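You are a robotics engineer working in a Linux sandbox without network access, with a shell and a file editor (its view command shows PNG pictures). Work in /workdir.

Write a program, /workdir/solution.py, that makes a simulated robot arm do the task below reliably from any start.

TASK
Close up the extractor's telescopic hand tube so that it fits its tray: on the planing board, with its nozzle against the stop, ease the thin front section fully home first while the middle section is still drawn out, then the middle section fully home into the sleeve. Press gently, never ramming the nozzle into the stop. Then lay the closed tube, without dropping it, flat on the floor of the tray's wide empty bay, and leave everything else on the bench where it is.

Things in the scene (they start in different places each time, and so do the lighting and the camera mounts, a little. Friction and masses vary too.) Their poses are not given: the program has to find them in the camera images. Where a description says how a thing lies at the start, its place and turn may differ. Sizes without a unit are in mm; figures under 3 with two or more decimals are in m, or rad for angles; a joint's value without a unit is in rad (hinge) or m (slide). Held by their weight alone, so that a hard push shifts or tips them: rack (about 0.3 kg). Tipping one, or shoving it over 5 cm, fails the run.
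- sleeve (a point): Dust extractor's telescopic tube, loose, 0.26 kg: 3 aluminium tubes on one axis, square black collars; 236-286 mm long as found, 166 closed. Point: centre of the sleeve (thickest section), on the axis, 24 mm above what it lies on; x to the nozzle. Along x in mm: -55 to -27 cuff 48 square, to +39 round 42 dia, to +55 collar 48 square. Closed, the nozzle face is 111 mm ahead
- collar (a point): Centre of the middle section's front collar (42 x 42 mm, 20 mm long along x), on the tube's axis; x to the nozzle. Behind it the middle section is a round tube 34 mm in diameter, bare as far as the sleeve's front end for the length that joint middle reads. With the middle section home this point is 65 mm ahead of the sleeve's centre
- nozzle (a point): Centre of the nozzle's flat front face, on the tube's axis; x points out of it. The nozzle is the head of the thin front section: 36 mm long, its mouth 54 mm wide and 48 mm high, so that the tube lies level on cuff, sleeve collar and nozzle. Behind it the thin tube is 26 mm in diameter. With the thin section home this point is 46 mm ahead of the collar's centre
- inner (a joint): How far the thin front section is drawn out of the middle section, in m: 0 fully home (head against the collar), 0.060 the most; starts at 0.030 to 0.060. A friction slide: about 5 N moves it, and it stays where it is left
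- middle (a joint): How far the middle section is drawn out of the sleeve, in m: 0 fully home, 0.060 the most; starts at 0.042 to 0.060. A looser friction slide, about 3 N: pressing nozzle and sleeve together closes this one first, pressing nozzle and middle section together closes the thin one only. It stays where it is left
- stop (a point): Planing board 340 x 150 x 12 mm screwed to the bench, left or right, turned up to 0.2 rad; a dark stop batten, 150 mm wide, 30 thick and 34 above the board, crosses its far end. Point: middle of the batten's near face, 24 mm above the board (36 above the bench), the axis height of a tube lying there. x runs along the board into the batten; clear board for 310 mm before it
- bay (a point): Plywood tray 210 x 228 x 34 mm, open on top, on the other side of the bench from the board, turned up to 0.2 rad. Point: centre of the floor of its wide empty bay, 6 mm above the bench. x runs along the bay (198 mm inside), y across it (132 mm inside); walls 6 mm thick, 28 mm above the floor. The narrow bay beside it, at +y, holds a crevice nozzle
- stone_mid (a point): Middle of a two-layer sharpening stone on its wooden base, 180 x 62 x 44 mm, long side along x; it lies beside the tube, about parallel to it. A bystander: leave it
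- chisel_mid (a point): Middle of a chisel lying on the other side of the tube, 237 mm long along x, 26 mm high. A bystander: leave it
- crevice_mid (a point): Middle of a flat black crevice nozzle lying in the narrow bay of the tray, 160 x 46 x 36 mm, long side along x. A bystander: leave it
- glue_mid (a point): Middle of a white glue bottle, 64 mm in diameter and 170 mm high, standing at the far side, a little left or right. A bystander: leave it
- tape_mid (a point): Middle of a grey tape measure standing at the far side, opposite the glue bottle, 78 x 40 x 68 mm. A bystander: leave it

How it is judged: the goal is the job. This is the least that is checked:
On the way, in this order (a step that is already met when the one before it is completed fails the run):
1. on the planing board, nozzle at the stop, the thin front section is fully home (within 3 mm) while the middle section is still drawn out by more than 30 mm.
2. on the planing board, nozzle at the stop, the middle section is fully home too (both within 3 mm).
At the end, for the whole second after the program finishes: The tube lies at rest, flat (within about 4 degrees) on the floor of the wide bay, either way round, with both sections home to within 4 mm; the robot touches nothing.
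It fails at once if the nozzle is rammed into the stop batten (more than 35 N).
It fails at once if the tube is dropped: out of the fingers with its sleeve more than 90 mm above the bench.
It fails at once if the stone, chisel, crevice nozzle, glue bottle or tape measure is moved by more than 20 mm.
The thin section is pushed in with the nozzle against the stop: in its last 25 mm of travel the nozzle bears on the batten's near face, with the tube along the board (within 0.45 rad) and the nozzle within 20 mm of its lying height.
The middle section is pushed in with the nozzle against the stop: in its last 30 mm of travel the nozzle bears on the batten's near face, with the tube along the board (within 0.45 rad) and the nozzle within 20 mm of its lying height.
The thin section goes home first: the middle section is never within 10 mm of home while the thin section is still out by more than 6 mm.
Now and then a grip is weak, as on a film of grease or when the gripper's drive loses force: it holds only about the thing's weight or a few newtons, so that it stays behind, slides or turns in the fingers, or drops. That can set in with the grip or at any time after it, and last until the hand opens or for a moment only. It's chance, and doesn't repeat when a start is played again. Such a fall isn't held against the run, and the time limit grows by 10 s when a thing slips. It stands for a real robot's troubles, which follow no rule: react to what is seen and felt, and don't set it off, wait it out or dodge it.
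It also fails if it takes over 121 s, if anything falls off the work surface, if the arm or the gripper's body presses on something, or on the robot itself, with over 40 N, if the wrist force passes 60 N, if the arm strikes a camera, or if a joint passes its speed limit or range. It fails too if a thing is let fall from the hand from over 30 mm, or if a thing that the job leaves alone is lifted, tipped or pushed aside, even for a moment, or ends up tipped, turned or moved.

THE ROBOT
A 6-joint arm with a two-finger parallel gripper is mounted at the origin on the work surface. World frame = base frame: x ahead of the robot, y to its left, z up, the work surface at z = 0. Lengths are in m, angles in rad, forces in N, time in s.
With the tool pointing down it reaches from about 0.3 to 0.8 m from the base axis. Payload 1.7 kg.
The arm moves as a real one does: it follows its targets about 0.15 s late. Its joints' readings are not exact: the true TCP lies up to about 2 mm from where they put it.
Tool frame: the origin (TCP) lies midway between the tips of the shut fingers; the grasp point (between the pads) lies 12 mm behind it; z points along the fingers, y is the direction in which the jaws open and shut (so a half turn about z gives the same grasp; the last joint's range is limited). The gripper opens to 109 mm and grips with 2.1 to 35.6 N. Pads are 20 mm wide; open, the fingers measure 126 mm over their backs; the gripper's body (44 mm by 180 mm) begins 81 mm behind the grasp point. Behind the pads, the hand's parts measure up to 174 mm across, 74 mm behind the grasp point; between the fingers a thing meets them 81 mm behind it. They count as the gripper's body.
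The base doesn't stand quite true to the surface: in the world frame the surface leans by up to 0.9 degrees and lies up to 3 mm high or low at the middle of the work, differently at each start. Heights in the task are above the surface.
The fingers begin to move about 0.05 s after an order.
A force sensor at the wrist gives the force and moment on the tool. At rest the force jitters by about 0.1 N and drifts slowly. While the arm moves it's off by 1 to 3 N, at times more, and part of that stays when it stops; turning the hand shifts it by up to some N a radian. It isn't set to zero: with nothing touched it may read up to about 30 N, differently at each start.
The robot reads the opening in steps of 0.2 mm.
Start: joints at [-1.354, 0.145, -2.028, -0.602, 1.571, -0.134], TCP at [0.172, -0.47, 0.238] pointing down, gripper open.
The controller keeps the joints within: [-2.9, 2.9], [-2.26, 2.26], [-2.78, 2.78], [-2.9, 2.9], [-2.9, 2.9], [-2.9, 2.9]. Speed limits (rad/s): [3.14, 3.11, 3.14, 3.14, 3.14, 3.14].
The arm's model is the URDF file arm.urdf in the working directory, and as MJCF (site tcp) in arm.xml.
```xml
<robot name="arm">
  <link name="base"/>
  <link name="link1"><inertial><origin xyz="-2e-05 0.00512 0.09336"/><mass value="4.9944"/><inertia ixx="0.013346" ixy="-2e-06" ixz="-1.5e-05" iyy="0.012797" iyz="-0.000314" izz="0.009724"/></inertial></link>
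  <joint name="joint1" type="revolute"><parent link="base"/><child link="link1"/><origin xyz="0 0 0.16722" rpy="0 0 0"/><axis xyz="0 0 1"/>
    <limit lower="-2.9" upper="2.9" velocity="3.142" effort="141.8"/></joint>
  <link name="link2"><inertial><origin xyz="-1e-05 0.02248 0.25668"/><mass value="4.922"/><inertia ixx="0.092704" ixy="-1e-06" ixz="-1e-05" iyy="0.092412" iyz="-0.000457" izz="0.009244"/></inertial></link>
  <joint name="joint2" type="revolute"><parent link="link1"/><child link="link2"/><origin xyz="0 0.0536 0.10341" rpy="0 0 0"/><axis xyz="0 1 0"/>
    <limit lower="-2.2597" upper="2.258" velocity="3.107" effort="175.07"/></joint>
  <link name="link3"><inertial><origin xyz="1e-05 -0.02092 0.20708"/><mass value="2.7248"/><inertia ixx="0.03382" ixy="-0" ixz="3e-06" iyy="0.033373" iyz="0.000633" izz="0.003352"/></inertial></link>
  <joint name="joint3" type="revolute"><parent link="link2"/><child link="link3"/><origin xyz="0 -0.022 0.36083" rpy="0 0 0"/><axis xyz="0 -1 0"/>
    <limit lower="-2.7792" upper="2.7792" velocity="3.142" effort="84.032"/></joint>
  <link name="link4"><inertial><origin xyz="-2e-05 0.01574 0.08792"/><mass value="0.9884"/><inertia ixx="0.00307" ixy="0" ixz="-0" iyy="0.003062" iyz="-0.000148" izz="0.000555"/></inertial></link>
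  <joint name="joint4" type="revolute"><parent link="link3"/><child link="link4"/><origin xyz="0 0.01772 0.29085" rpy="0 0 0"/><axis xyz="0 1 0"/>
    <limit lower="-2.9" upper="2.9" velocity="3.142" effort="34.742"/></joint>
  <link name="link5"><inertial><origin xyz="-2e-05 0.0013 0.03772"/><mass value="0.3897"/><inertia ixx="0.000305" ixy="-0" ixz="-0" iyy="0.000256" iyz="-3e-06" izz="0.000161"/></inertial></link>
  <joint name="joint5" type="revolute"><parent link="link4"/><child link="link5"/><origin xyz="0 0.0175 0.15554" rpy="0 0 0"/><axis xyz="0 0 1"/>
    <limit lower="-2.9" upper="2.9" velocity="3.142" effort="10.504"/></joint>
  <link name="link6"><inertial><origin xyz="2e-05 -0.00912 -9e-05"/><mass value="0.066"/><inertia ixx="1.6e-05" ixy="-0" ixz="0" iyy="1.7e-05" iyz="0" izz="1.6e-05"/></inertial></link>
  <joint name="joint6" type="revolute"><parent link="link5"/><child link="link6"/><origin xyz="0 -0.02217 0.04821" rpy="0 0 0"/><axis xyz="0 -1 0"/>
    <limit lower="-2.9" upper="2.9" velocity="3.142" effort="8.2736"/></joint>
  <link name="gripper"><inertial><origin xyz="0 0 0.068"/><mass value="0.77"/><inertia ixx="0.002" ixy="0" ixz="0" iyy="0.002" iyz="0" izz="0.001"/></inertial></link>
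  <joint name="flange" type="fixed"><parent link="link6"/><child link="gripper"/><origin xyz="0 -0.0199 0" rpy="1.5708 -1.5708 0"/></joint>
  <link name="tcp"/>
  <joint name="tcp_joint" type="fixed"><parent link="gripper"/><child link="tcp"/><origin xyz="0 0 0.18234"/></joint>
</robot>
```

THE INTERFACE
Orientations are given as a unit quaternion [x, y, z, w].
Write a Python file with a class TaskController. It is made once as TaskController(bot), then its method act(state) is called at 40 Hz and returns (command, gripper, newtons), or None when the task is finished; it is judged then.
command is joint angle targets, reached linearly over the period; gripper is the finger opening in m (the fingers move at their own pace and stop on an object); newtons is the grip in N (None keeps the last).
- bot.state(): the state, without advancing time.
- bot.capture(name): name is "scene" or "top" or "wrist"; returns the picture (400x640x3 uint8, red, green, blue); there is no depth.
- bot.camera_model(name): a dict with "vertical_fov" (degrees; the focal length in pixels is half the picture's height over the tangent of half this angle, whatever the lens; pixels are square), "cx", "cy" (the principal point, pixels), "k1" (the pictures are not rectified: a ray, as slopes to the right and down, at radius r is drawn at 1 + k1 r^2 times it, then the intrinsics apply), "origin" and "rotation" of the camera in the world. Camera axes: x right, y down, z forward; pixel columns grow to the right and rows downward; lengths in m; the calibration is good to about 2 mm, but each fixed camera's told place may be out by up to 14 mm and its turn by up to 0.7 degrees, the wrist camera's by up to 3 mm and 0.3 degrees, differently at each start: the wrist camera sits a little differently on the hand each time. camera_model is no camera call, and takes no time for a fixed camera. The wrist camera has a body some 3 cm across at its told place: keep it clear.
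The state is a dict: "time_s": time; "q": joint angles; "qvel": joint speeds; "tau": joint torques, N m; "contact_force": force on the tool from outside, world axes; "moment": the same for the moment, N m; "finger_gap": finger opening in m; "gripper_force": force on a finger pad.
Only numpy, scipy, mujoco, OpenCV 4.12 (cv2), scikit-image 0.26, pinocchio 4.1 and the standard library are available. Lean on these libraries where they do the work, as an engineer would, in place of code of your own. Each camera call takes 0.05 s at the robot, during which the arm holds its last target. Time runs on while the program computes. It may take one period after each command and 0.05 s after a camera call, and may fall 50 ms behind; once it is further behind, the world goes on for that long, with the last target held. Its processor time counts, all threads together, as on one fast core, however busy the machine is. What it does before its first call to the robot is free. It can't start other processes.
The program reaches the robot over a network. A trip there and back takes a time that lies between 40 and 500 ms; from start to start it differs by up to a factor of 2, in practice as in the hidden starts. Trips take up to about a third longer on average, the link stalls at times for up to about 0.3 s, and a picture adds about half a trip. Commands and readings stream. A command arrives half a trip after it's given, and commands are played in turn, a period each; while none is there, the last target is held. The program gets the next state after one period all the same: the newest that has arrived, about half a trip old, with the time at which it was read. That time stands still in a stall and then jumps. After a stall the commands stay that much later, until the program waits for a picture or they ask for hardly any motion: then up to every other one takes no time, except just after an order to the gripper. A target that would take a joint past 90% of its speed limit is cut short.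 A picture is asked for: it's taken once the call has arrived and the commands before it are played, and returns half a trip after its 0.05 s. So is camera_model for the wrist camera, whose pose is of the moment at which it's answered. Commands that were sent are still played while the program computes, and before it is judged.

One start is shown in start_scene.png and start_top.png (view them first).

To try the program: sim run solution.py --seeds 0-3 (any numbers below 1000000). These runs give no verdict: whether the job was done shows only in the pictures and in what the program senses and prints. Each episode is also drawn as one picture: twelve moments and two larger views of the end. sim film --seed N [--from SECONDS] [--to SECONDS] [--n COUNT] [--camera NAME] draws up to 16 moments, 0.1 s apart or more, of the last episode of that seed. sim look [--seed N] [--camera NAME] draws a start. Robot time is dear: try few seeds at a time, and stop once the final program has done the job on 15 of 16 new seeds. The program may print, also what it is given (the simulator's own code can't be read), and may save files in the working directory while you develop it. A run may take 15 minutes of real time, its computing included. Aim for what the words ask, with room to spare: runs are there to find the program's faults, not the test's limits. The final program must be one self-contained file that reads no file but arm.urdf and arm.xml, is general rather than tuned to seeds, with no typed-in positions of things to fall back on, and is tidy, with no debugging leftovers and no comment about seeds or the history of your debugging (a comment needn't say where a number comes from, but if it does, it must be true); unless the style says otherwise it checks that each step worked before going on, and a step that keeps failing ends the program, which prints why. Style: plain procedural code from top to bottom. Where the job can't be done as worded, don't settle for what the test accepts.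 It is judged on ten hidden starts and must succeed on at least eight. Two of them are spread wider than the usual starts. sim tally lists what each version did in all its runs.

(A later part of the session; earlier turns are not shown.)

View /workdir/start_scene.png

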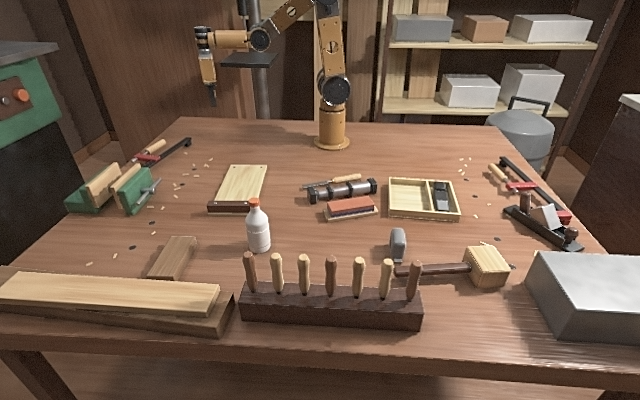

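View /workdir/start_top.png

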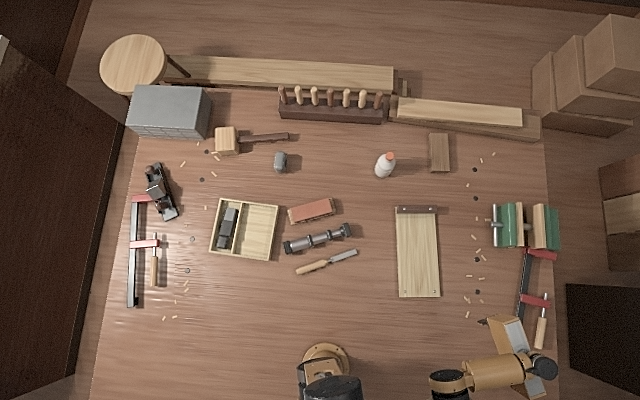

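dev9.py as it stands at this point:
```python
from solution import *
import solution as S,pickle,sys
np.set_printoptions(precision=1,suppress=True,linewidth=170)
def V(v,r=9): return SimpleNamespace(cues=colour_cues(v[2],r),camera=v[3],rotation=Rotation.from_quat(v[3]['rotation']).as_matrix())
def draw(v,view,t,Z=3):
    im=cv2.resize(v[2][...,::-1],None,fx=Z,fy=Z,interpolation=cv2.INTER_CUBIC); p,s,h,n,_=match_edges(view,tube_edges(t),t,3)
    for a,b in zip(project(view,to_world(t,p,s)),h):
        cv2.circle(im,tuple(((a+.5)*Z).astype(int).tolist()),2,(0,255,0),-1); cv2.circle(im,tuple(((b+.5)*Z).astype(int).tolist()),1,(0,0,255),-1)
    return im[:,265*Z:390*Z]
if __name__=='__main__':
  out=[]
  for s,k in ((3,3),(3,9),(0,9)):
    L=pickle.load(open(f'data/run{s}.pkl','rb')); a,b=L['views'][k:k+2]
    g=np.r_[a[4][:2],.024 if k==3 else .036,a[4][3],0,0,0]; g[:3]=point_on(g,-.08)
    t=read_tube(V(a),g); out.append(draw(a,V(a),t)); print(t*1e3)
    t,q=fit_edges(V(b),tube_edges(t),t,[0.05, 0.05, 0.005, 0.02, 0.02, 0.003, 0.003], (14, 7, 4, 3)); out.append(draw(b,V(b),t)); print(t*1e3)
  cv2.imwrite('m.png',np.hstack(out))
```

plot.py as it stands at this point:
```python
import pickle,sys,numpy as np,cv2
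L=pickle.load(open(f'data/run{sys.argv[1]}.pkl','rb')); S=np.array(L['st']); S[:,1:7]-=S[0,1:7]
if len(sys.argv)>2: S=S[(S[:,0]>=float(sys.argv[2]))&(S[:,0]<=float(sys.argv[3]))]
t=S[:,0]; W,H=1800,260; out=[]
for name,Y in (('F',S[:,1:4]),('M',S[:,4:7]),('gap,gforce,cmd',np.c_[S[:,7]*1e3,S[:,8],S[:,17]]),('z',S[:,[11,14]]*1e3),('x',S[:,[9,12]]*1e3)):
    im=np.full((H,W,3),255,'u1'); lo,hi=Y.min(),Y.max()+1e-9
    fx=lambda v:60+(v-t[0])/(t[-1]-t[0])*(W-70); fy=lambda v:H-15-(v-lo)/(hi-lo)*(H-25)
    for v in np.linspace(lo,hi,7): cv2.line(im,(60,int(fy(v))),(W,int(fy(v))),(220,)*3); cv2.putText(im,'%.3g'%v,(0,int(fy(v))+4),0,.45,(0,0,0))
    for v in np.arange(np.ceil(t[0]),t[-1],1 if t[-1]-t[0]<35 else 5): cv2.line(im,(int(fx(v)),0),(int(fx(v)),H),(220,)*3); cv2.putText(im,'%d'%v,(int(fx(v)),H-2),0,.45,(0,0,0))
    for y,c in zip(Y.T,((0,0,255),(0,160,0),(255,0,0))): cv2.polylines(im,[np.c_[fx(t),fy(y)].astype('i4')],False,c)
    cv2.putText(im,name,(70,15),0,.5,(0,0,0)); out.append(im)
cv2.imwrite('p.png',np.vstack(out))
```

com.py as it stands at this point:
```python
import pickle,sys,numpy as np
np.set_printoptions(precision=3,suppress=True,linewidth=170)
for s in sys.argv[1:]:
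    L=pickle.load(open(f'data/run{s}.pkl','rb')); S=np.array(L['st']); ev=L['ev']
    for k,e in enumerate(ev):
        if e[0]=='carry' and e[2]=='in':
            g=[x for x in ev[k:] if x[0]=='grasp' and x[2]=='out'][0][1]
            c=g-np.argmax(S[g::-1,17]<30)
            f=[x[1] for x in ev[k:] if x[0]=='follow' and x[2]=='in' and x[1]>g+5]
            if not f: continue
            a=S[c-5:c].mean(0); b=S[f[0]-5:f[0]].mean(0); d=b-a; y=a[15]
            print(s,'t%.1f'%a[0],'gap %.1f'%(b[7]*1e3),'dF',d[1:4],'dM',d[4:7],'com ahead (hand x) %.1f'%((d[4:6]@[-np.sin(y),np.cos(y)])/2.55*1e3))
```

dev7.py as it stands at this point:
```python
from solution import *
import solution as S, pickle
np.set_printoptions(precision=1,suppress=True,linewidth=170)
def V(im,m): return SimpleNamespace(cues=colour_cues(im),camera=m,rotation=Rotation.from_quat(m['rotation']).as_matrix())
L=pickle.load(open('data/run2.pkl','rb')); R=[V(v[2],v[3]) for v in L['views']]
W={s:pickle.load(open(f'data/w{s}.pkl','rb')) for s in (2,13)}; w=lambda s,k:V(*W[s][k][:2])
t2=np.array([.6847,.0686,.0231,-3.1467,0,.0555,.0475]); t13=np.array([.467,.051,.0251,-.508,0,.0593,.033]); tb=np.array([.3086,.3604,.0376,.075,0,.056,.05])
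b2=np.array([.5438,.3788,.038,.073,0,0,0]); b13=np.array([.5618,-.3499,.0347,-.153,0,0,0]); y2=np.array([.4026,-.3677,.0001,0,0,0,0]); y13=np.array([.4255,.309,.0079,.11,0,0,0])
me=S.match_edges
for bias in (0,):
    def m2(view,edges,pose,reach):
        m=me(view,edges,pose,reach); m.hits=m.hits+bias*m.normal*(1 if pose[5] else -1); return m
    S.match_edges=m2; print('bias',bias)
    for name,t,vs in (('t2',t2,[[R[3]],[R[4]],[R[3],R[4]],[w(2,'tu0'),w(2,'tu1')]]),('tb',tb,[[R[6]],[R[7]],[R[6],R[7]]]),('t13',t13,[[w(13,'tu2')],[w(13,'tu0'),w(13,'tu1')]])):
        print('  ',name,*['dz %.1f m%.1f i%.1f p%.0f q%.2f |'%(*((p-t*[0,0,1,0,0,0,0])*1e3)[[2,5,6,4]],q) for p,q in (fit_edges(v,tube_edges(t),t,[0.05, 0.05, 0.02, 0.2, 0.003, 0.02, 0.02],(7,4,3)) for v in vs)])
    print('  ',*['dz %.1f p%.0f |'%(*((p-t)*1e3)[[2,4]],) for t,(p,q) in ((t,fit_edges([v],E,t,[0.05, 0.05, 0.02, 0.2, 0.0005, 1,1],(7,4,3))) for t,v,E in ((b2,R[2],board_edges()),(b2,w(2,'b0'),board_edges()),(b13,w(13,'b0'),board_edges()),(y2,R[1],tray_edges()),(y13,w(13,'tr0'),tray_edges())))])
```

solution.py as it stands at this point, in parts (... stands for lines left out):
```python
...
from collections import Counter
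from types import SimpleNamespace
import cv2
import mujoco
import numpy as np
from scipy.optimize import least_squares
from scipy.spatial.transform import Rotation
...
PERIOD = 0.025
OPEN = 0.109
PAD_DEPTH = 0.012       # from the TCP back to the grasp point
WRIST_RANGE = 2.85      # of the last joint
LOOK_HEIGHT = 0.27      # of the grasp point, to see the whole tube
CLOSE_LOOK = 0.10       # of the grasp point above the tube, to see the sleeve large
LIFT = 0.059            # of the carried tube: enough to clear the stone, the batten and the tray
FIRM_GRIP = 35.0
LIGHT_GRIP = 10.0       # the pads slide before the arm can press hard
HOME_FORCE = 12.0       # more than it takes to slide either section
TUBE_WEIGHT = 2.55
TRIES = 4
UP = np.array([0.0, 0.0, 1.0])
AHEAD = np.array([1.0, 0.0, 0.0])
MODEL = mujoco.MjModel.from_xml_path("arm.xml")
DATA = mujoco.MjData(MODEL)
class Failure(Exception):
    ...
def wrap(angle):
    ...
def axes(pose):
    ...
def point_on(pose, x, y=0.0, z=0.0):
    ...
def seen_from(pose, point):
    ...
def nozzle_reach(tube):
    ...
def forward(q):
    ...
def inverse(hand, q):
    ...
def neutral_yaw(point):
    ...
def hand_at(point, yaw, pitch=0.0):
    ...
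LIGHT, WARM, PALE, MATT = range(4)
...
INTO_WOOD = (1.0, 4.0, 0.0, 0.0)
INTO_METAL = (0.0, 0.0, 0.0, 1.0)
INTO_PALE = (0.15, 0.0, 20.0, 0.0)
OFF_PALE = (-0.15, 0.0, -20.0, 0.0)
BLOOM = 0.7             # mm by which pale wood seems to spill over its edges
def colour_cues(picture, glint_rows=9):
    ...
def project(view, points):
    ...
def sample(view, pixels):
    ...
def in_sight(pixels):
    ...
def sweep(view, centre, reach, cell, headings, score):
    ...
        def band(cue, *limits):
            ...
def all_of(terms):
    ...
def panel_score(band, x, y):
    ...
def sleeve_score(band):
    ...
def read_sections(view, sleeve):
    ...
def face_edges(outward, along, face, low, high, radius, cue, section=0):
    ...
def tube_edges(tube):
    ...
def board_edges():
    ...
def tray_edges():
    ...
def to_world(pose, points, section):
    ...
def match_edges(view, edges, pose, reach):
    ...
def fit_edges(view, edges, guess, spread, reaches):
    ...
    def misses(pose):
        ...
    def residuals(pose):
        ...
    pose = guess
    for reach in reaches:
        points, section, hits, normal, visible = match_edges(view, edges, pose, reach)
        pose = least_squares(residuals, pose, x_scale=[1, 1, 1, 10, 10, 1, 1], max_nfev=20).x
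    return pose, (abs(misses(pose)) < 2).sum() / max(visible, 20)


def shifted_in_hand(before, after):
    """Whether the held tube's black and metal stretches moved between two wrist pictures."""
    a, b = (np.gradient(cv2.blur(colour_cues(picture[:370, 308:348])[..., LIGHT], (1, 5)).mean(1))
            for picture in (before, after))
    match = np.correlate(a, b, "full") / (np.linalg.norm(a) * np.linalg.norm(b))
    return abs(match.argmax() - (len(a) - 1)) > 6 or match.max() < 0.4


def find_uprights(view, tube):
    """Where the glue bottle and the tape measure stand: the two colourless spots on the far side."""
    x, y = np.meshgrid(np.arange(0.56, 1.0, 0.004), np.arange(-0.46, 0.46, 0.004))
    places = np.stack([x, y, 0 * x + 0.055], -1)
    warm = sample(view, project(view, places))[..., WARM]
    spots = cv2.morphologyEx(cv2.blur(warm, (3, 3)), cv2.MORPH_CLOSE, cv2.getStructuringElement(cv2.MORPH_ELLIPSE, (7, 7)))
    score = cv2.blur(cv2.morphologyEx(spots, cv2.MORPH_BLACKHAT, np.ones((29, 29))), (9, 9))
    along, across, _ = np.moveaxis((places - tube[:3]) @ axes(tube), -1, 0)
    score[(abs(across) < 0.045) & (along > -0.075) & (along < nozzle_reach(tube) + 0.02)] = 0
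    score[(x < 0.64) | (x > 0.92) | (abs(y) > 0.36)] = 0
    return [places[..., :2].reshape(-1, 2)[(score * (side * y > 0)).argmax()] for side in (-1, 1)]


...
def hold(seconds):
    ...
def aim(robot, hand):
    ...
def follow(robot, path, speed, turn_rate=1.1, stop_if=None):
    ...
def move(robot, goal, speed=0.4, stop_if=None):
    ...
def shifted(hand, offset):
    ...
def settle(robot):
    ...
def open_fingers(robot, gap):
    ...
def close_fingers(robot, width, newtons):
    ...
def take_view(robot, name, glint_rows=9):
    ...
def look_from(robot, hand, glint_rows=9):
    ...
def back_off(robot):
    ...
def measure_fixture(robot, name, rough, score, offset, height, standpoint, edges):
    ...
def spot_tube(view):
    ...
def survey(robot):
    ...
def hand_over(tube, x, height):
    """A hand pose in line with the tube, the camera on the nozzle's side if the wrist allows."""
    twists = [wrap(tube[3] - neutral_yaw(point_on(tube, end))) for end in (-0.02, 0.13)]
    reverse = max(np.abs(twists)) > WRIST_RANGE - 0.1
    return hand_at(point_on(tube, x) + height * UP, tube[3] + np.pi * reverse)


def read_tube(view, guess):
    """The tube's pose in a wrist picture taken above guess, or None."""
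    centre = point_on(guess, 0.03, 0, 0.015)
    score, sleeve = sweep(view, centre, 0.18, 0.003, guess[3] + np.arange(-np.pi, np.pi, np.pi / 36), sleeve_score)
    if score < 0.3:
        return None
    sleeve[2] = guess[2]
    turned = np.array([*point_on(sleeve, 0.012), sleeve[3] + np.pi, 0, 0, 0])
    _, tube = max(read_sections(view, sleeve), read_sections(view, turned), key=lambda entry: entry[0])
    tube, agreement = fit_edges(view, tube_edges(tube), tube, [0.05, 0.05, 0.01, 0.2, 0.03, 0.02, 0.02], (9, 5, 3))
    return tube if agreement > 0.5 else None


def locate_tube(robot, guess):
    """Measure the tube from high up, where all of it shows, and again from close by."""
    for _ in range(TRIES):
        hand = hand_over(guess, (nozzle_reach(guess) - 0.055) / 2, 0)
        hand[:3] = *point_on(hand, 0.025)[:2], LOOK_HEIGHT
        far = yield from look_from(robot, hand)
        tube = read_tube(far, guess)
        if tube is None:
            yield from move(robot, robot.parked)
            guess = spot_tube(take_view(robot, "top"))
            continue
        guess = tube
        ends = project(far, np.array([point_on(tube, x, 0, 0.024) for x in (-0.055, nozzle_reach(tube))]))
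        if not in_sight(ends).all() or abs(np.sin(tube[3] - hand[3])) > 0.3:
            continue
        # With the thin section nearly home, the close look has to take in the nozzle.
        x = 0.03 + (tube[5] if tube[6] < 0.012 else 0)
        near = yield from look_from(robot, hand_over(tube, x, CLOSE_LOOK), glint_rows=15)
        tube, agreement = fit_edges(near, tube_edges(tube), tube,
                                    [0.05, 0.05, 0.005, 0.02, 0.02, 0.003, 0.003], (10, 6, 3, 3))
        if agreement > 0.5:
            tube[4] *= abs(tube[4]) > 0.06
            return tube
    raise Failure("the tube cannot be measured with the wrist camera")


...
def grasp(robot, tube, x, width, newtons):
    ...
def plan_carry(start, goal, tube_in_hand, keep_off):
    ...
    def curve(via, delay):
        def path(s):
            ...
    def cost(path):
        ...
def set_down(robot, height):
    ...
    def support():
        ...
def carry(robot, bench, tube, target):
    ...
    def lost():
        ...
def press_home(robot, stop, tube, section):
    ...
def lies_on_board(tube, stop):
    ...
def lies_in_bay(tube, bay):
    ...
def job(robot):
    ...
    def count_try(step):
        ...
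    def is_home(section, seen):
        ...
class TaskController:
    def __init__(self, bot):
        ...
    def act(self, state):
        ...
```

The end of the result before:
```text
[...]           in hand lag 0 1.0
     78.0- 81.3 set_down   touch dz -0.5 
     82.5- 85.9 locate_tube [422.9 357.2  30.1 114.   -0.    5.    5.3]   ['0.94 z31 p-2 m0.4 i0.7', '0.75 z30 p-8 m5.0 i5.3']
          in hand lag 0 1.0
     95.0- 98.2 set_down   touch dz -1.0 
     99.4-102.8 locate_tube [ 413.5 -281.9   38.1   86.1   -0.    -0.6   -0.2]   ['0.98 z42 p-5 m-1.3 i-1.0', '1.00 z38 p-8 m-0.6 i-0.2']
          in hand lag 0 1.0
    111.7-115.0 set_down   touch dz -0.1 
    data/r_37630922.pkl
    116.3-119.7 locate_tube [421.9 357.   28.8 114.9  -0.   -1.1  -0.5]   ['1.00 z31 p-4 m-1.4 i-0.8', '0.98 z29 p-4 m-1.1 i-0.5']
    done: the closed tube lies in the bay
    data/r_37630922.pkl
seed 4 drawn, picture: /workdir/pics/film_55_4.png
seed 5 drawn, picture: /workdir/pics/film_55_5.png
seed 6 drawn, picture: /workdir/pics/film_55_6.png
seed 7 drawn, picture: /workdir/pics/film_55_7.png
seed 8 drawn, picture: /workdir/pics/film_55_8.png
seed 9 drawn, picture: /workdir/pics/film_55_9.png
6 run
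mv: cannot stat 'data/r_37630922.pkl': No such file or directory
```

```bash
cd /workdir; cat > dev11.py <<'E'
from dev9 import *
out=[]
def pair(s,t0,z,flip=False):
    L=pickle.load(open(f'data/run{s}.pkl','rb')); vs=[v for v in L['views'] if v[1]>t0 and v[0]=='wrist']; a,b=vs[:2]
    g=np.r_[a[4][:2],z,a[4][3],0,0,0]; g[:3]=point_on(g,-.08)
    t=read_tube(V(a),g); out.append(draw(a,V(a),t)); print(t*1e3)
    t,q=fit_edges(V(b,15),tube_edges(t),t,[0.05, 0.05, 0.005, 0.02, 0.02, 0.003, 0.003], (10,6,3,3)); out.append(draw(b,V(b,15),t)); print(t*1e3,q)
pair(9,82.5,.03); pair(6,5.5,.024)
cv2.imwrite('p.png',np.hstack(out))
ims=[]
for s,k in ((9,0),(5,1),(7,1)):
    L=pickle.load(open(f'data/run{s}.pkl','rb')); h=[v[2] for v in L['views'] if v[0]=='hand']; ims.append(np.hstack(h[2*k:2*k+2]))
cv2.imwrite('m.png',np.vstack(ims)[...,::-1])
E
python3 dev11.py; cp p.png q.png; python3 plot.py 9 11 22; python3 com.py 4 5 6 7 8 9
```

View /workdir/q.png

View /workdir/m.png

View /workdir/p.png

```text
[425.  357.4  31.7 113.8  -2.7  -1.5  -1.1]
[422.2 357.1  28.9 114.5  -4.5  -1.   -0.6] 0.9807692307692307
[ 662.7  -58.3   28.2 2362.    -3.8   52.3   55.1]
[ 660.8  -58.2   29.6 2363.2   -4.2   53.1   56.8] 0.92
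4 t11.4 gap 47.8 dF [ 0.109 -0.198 -2.804] dM [ 0.005 -0.002  0.007] com ahead (hand x) -2.1
4 t52.2 gap 41.4 dF [ 0.213 -0.086 -2.789] dM [-0.003  0.029 -0.001] com ahead (hand x) 11.4
5 t13.0 gap 47.8 dF [ 0.052  0.673 -2.289] dM [ 0.024  0.041 -0.024] com ahead (hand x) -18.8
5 t55.0 gap 10.2 dF [ 0.048 -0.17   0.008] dM [-0.005 -0.001 -0.   ] com ahead (hand x) -0.3
5 t63.7 gap 41.4 dF [-0.449 -0.287 -2.53 ] dM [ 0.011  0.013 -0.015] com ahead (hand x) 5.2
6 t22.3 gap 47.8 dF [ 0.135  0.185 -2.338] dM [-0.008  0.009 -0.002] com ahead (hand x) -0.3
6 t69.5 gap 41.4 dF [-0.037  0.647 -2.62 ] dM [0.012 0.028 0.011] com ahead (hand x) 11.6
7 t12.5 gap 47.8 dF [ 0.241  0.302 -3.156] dM [ 0.015 -0.004 -0.007] com ahead (hand x) 4.9
7 t56.0 gap 41.4 dF [-0.024 -0.013 -2.629] dM [0.007 0.02  0.002] com ahead (hand x) 7.6
8 t14.0 gap 47.8 dF [-0.032 -0.263 -2.26 ] dM [-0.016  0.002  0.   ] com ahead (hand x) 5.9
8 t59.6 gap 41.4 dF [-0.146 -0.501 -3.119] dM [-0.002  0.017 -0.004] com ahead (hand x) 6.6
9 t13.2 gap 47.8 dF [ 0.237  0.62  -2.925] dM [ 0.008 -0.008  0.007] com ahead (hand x) 4.4
9 t26.2 gap 47.8 dF [-0.197 -0.176 -2.283] dM [0.002 0.006 0.006] com ahead (hand x) -1.7
9 t71.8 gap 41.4 dF [ 0.14  -0.024 -2.45 ] dM [0.001 0.024 0.001] com ahead (hand x) 9.3
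9 t88.7 gap 41.4 dF [-0.526  0.278 -3.065] dM [-0.008  0.001 -0.007] com ahead (hand x) 0.6
9 t105.5 gap 41.4 dF [-0.344  0.2   -2.7  ] dM [-0.003  0.032 -0.003] com ahead (hand x) 12.7
```

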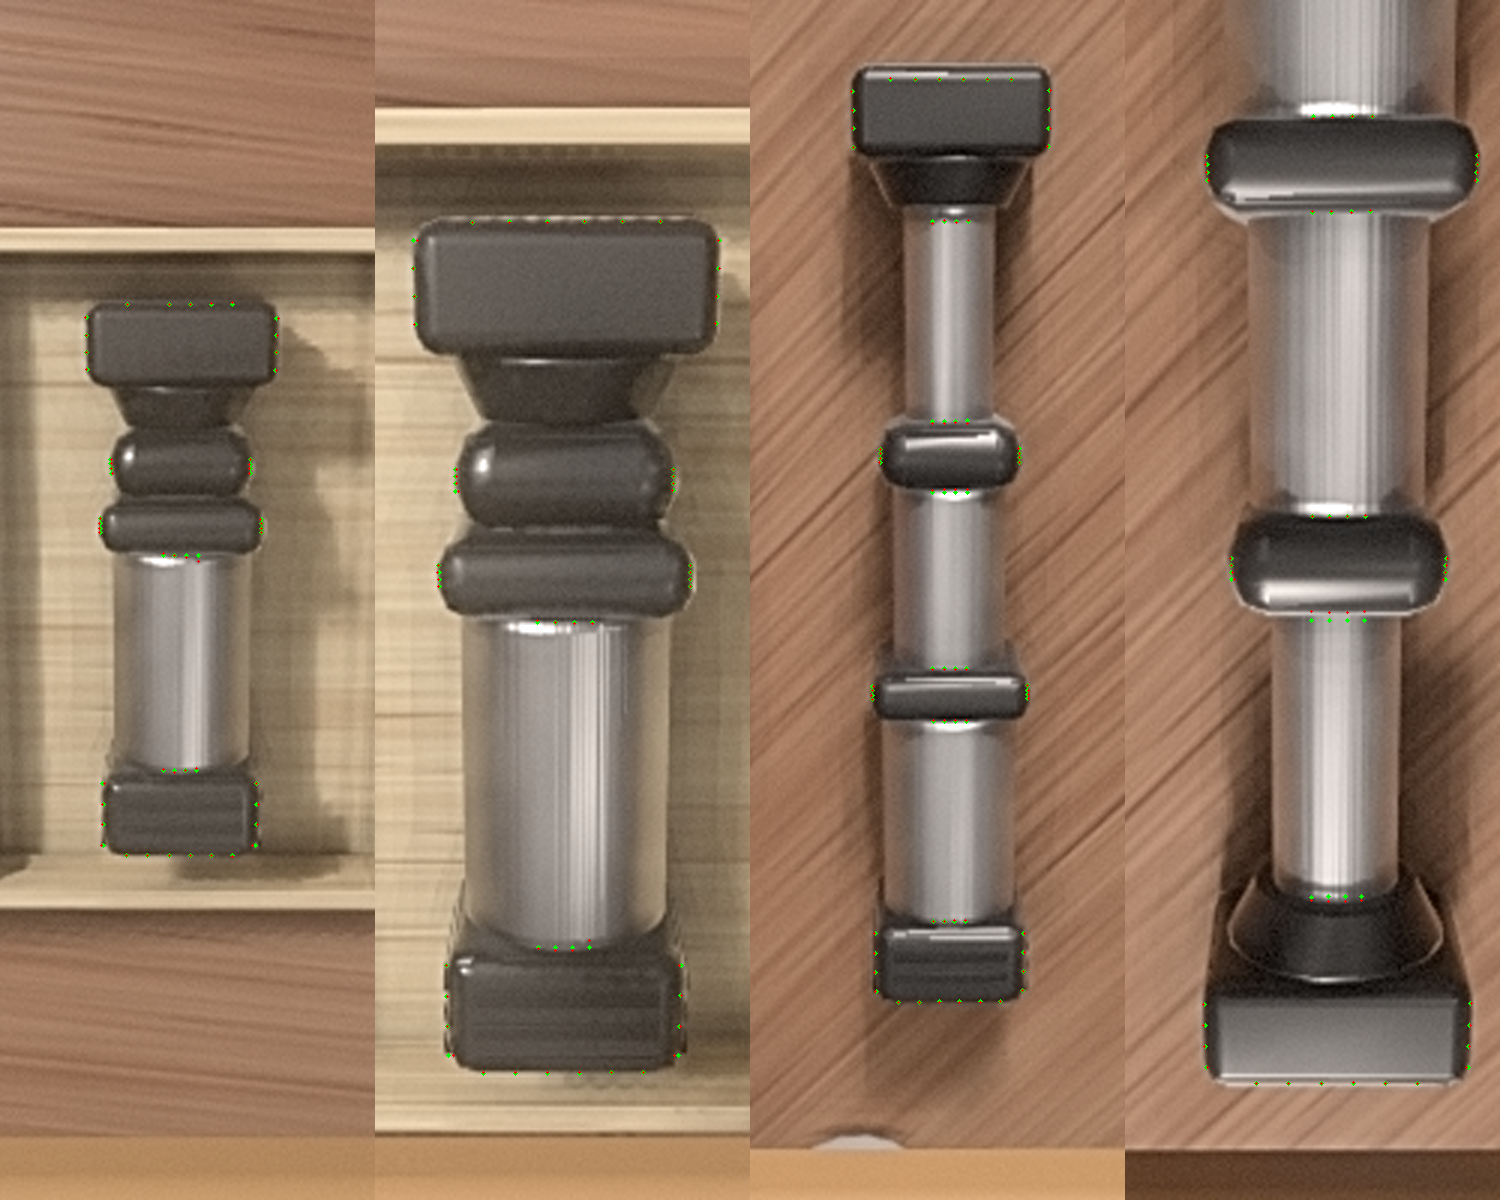

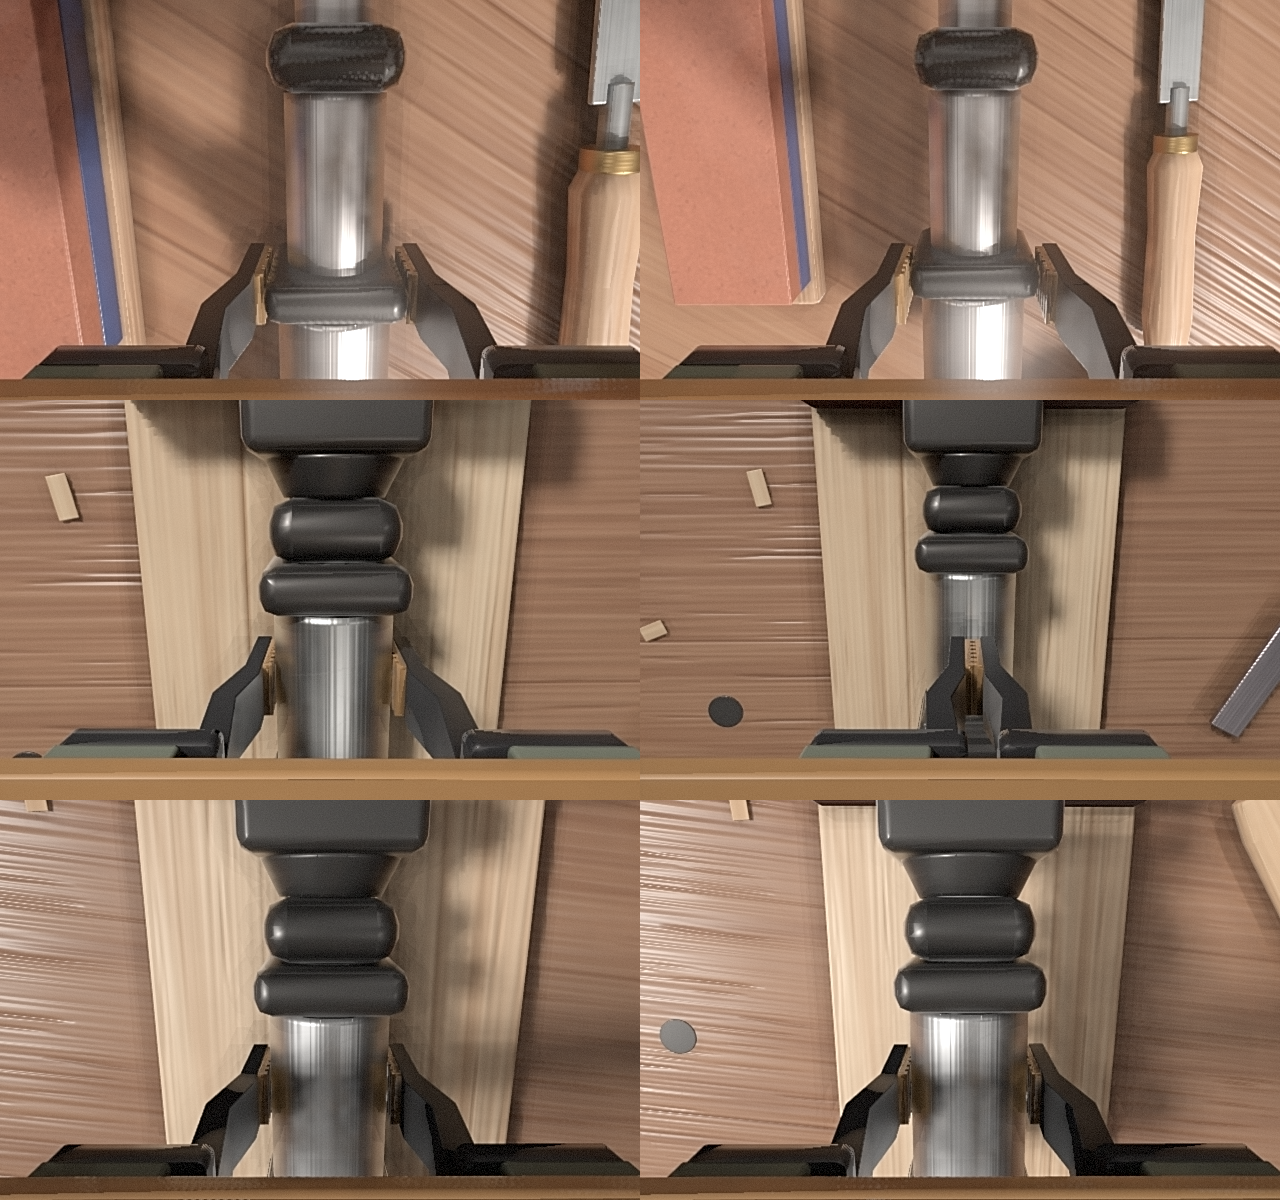

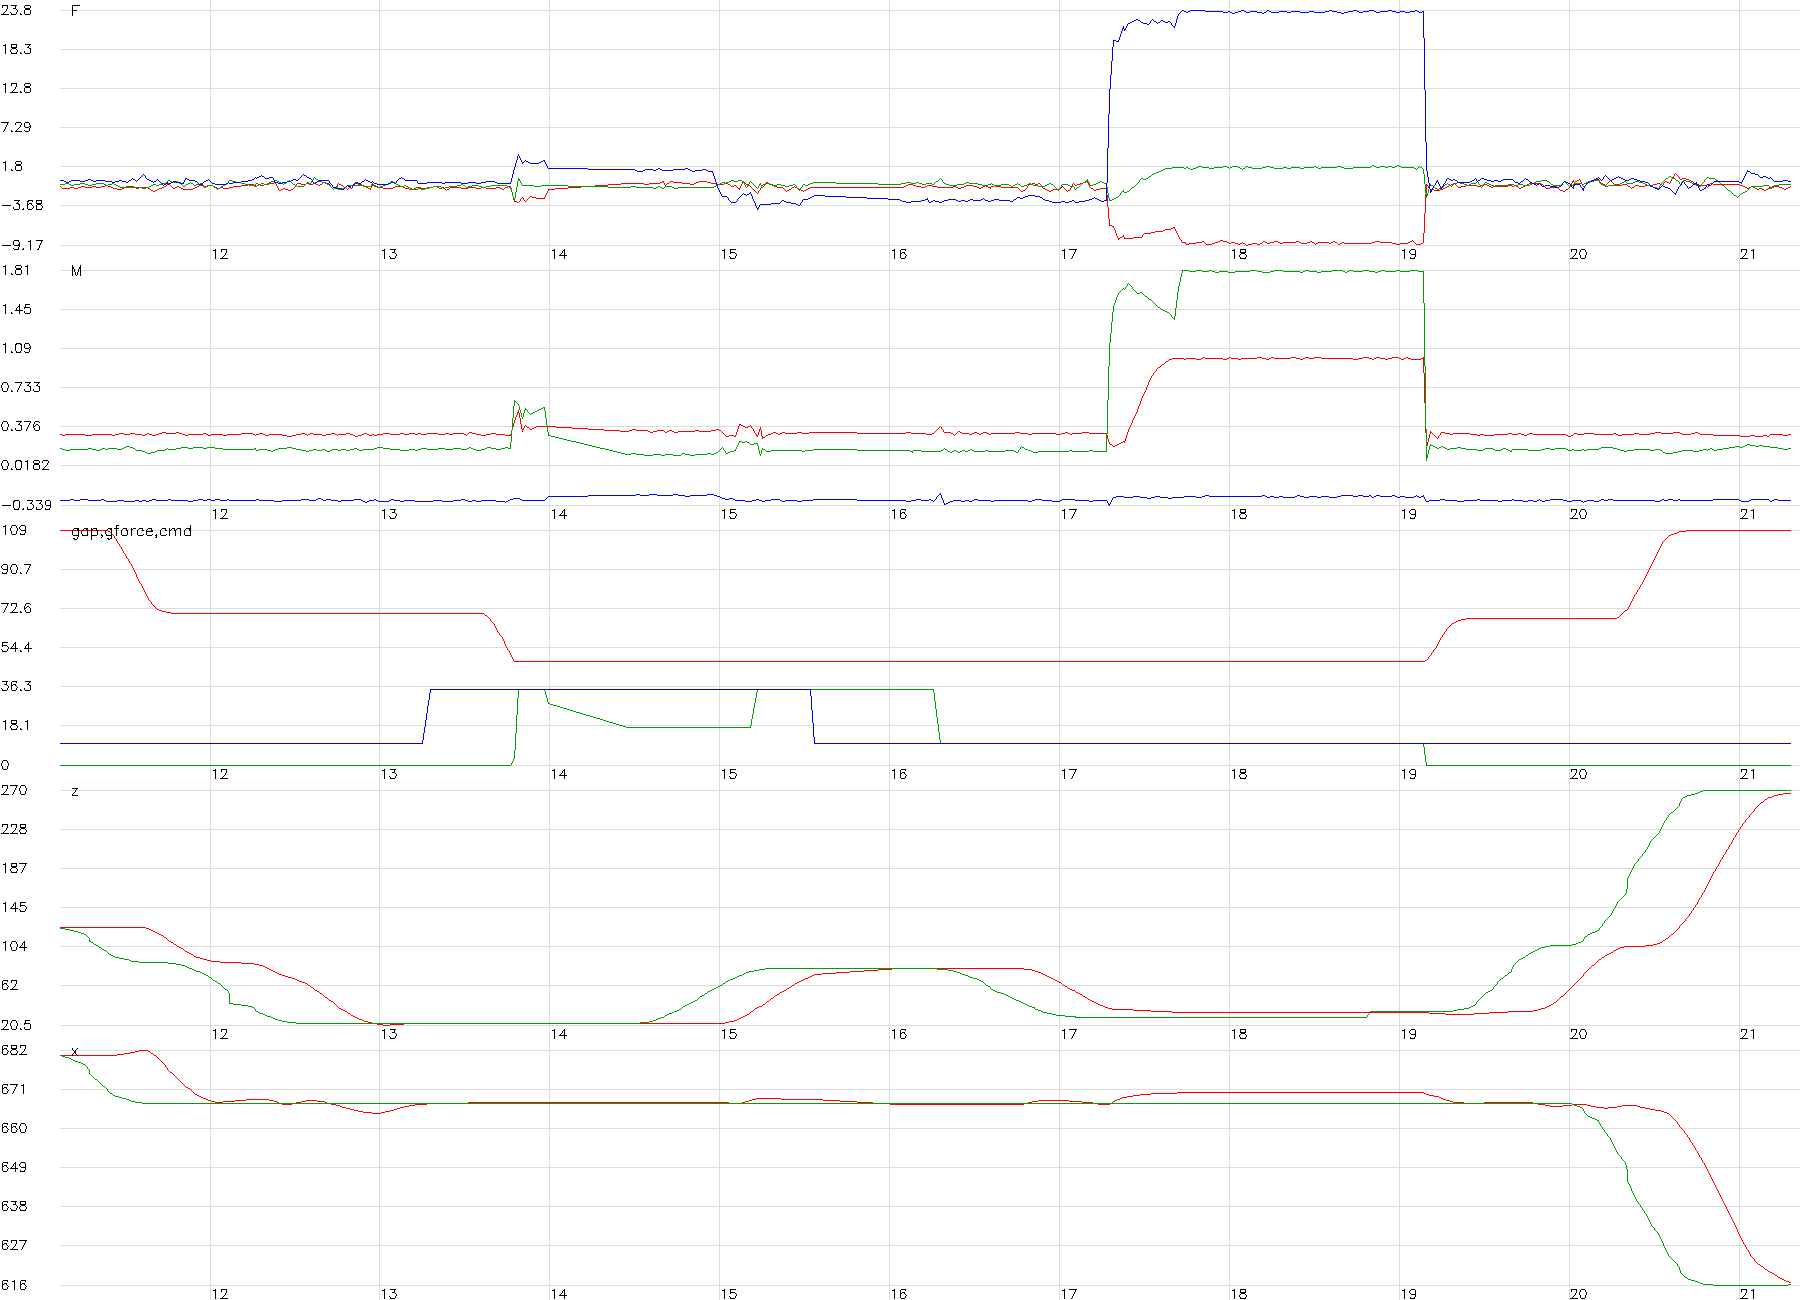

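```bash
cd /workdir; python3 - <<'E'
s=open('solution.py').read()
def rep(a,b):
    global s
    assert a in s,a
    s=s.replace(a,b)
def between(a,b,new):
    global s
    i=s.index(a); j=s.index(b,i); s=s[:i]+new+s[j:]
between("def read_tube","def locate_tube",'''def read_tube(view, guess):
    """The tube's pose in a wrist picture taken from high above guess, or None."""
    centre = point_on(guess, 0.03, 0, 0.015)
    score, seen = sweep(view, centre, 0.18, 0.003, guess[3] + np.arange(-np.pi, np.pi, np.pi / 48), sleeve_score)
    if score < 0.3:
        return None
    sight = seen[:3] - view.camera["origin"]
    # Try it lying flat first, then raised or propped up on something.
    starts = [(0, 0, turn) for turn in (0, -0.04, 0.04)]
    starts += [(rise, pitch, 0) for rise in (0.015, 0.04) for pitch in (0, -0.15, 0.15, -0.3, 0.3)]
    fits = []
    for rise, pitch, turn in starts:
        sleeve = np.r_[seen[:3] + sight * rise / sight[2] - 0.015 * UP, seen[3] + turn, pitch, 0, 0]
        turned = np.r_[point_on(sleeve, 0.012), sleeve[3] + np.pi, -pitch, 0, 0]
        _, tube = max(read_sections(view, sleeve), read_sections(view, turned), key=lambda entry: entry[0])
        tube, _ = fit_edges(view, tube_edges(tube), tube, [0.05, 0.05, 0.01, 0.2, 0.05, 0.003, 0.003], (9, 6))
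        _, tube = read_sections(view, tube)
        fits.append(fit_edges(view, tube_edges(tube), tube, [0.05, 0.05, 0.01, 0.2, 0.05, 0.02, 0.02], (4, 3)))
        tube, agreement = max(fits, key=lambda entry: entry[1])
        if agreement > (0.95 if len(fits) < 3 else 0.85):
            break
    return tube if agreement > 0.55 else None


def refine_tube(view, tube):
    """The tube's pose from a close wrist picture, or None."""
    edges = tube_edges(tube)
    tube, _ = fit_edges(view, edges, tube, [0.05, 0.05, 0.004, 0.02, 0.01, 1e-4, 1e-4], (10, 6))
    tube, agreement = fit_edges(view, edges, tube, [0.05, 0.05, 0.004, 0.02, 0.02, 0.002, 0.002], (4, 3))
    tube[4] *= abs(tube[4]) > 0.05
    return tube if agreement > 0.5 else None


''')
between("        tube, agreement = fit_edges(near","    raise Failure(\"the tube cannot",'''        tube = refine_tube(near, tube)
        if tube is not None:
            return tube
''')
between("def shifted_in_hand","def find_uprights",'''def shifted_in_hand(before, after):
    """Whether the held tube's black and metal stretches moved between two wrist pictures."""
    a, b = (np.gradient(cv2.GaussianBlur(colour_cues(picture[:370, 308:348])[..., LIGHT], (1, 15), 3).mean(1))
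            for picture in (before, after))
    return a @ b < 0.6 * np.linalg.norm(a) * np.linalg.norm(b)


''')
open('solution.py','w').write(s)
E
cat > bench.py <<'E'
from dev9 import *
import time
rng=np.random.default_rng(0)
for s in sys.argv[1:]:
    L=pickle.load(open(f'data/run{s}.pkl','rb')); vs=L['views']; o=[]
    for a,b in zip(vs,vs[1:]):
        if a[0]=='wrist' and b[0]=='wrist' and abs(a[4][2]-.27)<.001 and b[4][2]<.2:
            A,B=V(a),V(b,15); U=[]; t0=time.time()
            for k in range(5):
                g=np.r_[a[4][:2],b[4][2]-.1,a[4][3],0,0,0]; g[:3]=point_on(g,-.06); g[:4]+=rng.uniform(-1,1,4)*[.01,.01,.008,.1]
                t=read_tube(A,g); u=None if t is None else refine_tube(B,t)
                if u is None: o.append('None')
                else: U.append(u)
            U=np.array(U)*1e3; r=np.ptp(U,axis=0); md=np.median(U,0)
            o.append('m%.1f i%.1f'%tuple(md[5:])+(' RANGE '+str(r) if max(r[[0,1,2,5,6]])>2.5 or r[4]>0 else '')+' %.2fs'%((time.time()-t0)/5))
    h=[v[2] for v in vs if v[0]=='hand']; c=[]
    for p,q in zip(h[::2],h[1::2]):
        a, b = (np.gradient(cv2.GaussianBlur(colour_cues(picture[:370, 308:348])[..., LIGHT], (1, 15), 3).mean(1)) for picture in (p,q)); c.append(round(float(a@b/np.linalg.norm(a)/np.linalg.norm(b)),2))
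    print(s,' | '.join(o),c)
E
export OMP_NUM_THREADS=1 OPENBLAS_NUM_THREADS=1; (python3 bench.py 0 1 2 & python3 bench.py 3 4 5 & python3 bench.py 6 7 & python3 bench.py 8 9; wait) | sort
```

```text
0 m57.8 i54.5 0.21s | m57.1 i54.3 0.19s | m57.3 i1.0 0.18s | m0.4 i0.8 0.18s | m-0.5 i0.0 0.19s [1.0, 1.0]
1 m49.1 i38.4 0.19s | m48.8 i38.1 0.19s | m48.8 i-1.8 0.19s | m-0.0 i0.3 0.19s | m-1.5 i-1.0 0.22s [1.0, 1.0]
2 m53.6 i46.2 0.33s | m53.7 i47.3 0.22s | m54.0 i1.6 0.18s | m-0.7 i0.3 0.19s | m-0.6 i-0.2 0.21s [1.0, 0.99]
3 m55.4 i26.4 0.36s | m48.7 i32.7 0.19s | None | m48.8 i1.5 0.29s | m-0.0 i0.2 0.25s | m-0.2 i0.1 0.26s [1.0, 0.99]
4 m47.8 i48.0 0.20s | m47.1 i46.5 0.19s | m47.5 i0.1 0.28s | m-0.4 i-0.2 0.19s | m-0.4 i-0.2 0.16s [1.0, 1.0]
5 m47.5 i31.3 0.21s | m47.7 i30.8 0.25s | m48.6 i0.7 0.24s | m-0.1 i0.5 0.17s | m0.0 i0.6 0.17s | m-1.3 i-1.0 0.17s [1.0, 0.14, 1.0]
6 None | None | None | None | m51.7 i59.3 0.59s | m51.1 i55.3 0.26s | m53.7 i56.0 0.30s | m51.9 i0.4 RANGE [1.2 0.  5.8 1.  0.  1.9 0.1] 0.28s | m-0.8 i0.1 0.23s | m-1.1 i-0.2 0.24s [1.0, 0.99]
7 m57.2 i37.9 0.26s | m56.2 i38.3 0.23s | m56.4 i0.7 0.19s | m-0.1 i0.5 0.17s | m-0.2 i-0.3 0.25s [1.0, 0.83]
8 m48.4 i55.2 0.39s | m47.6 i55.2 0.40s | m47.9 i1.8 0.35s | m0.7 i1.1 0.18s | m-0.6 i0.1 0.20s [1.0, 0.99]
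9 m57.7 i50.0 0.21s | m58.7 i47.0 RANGE [0.9 0.6 1.8 0.2 0.  1.4 3.2] 0.31s | m56.8 i50.1 0.18s | m57.3 i0.9 0.17s | m-0.3 i0.1 0.17s | m-0.6 i-0.2 0.24s | m-0.7 i-0.2 0.17s | m-1.2 i-0.4 0.17s [0.6, 1.0, 1.0, 1.0, 1.0]
```

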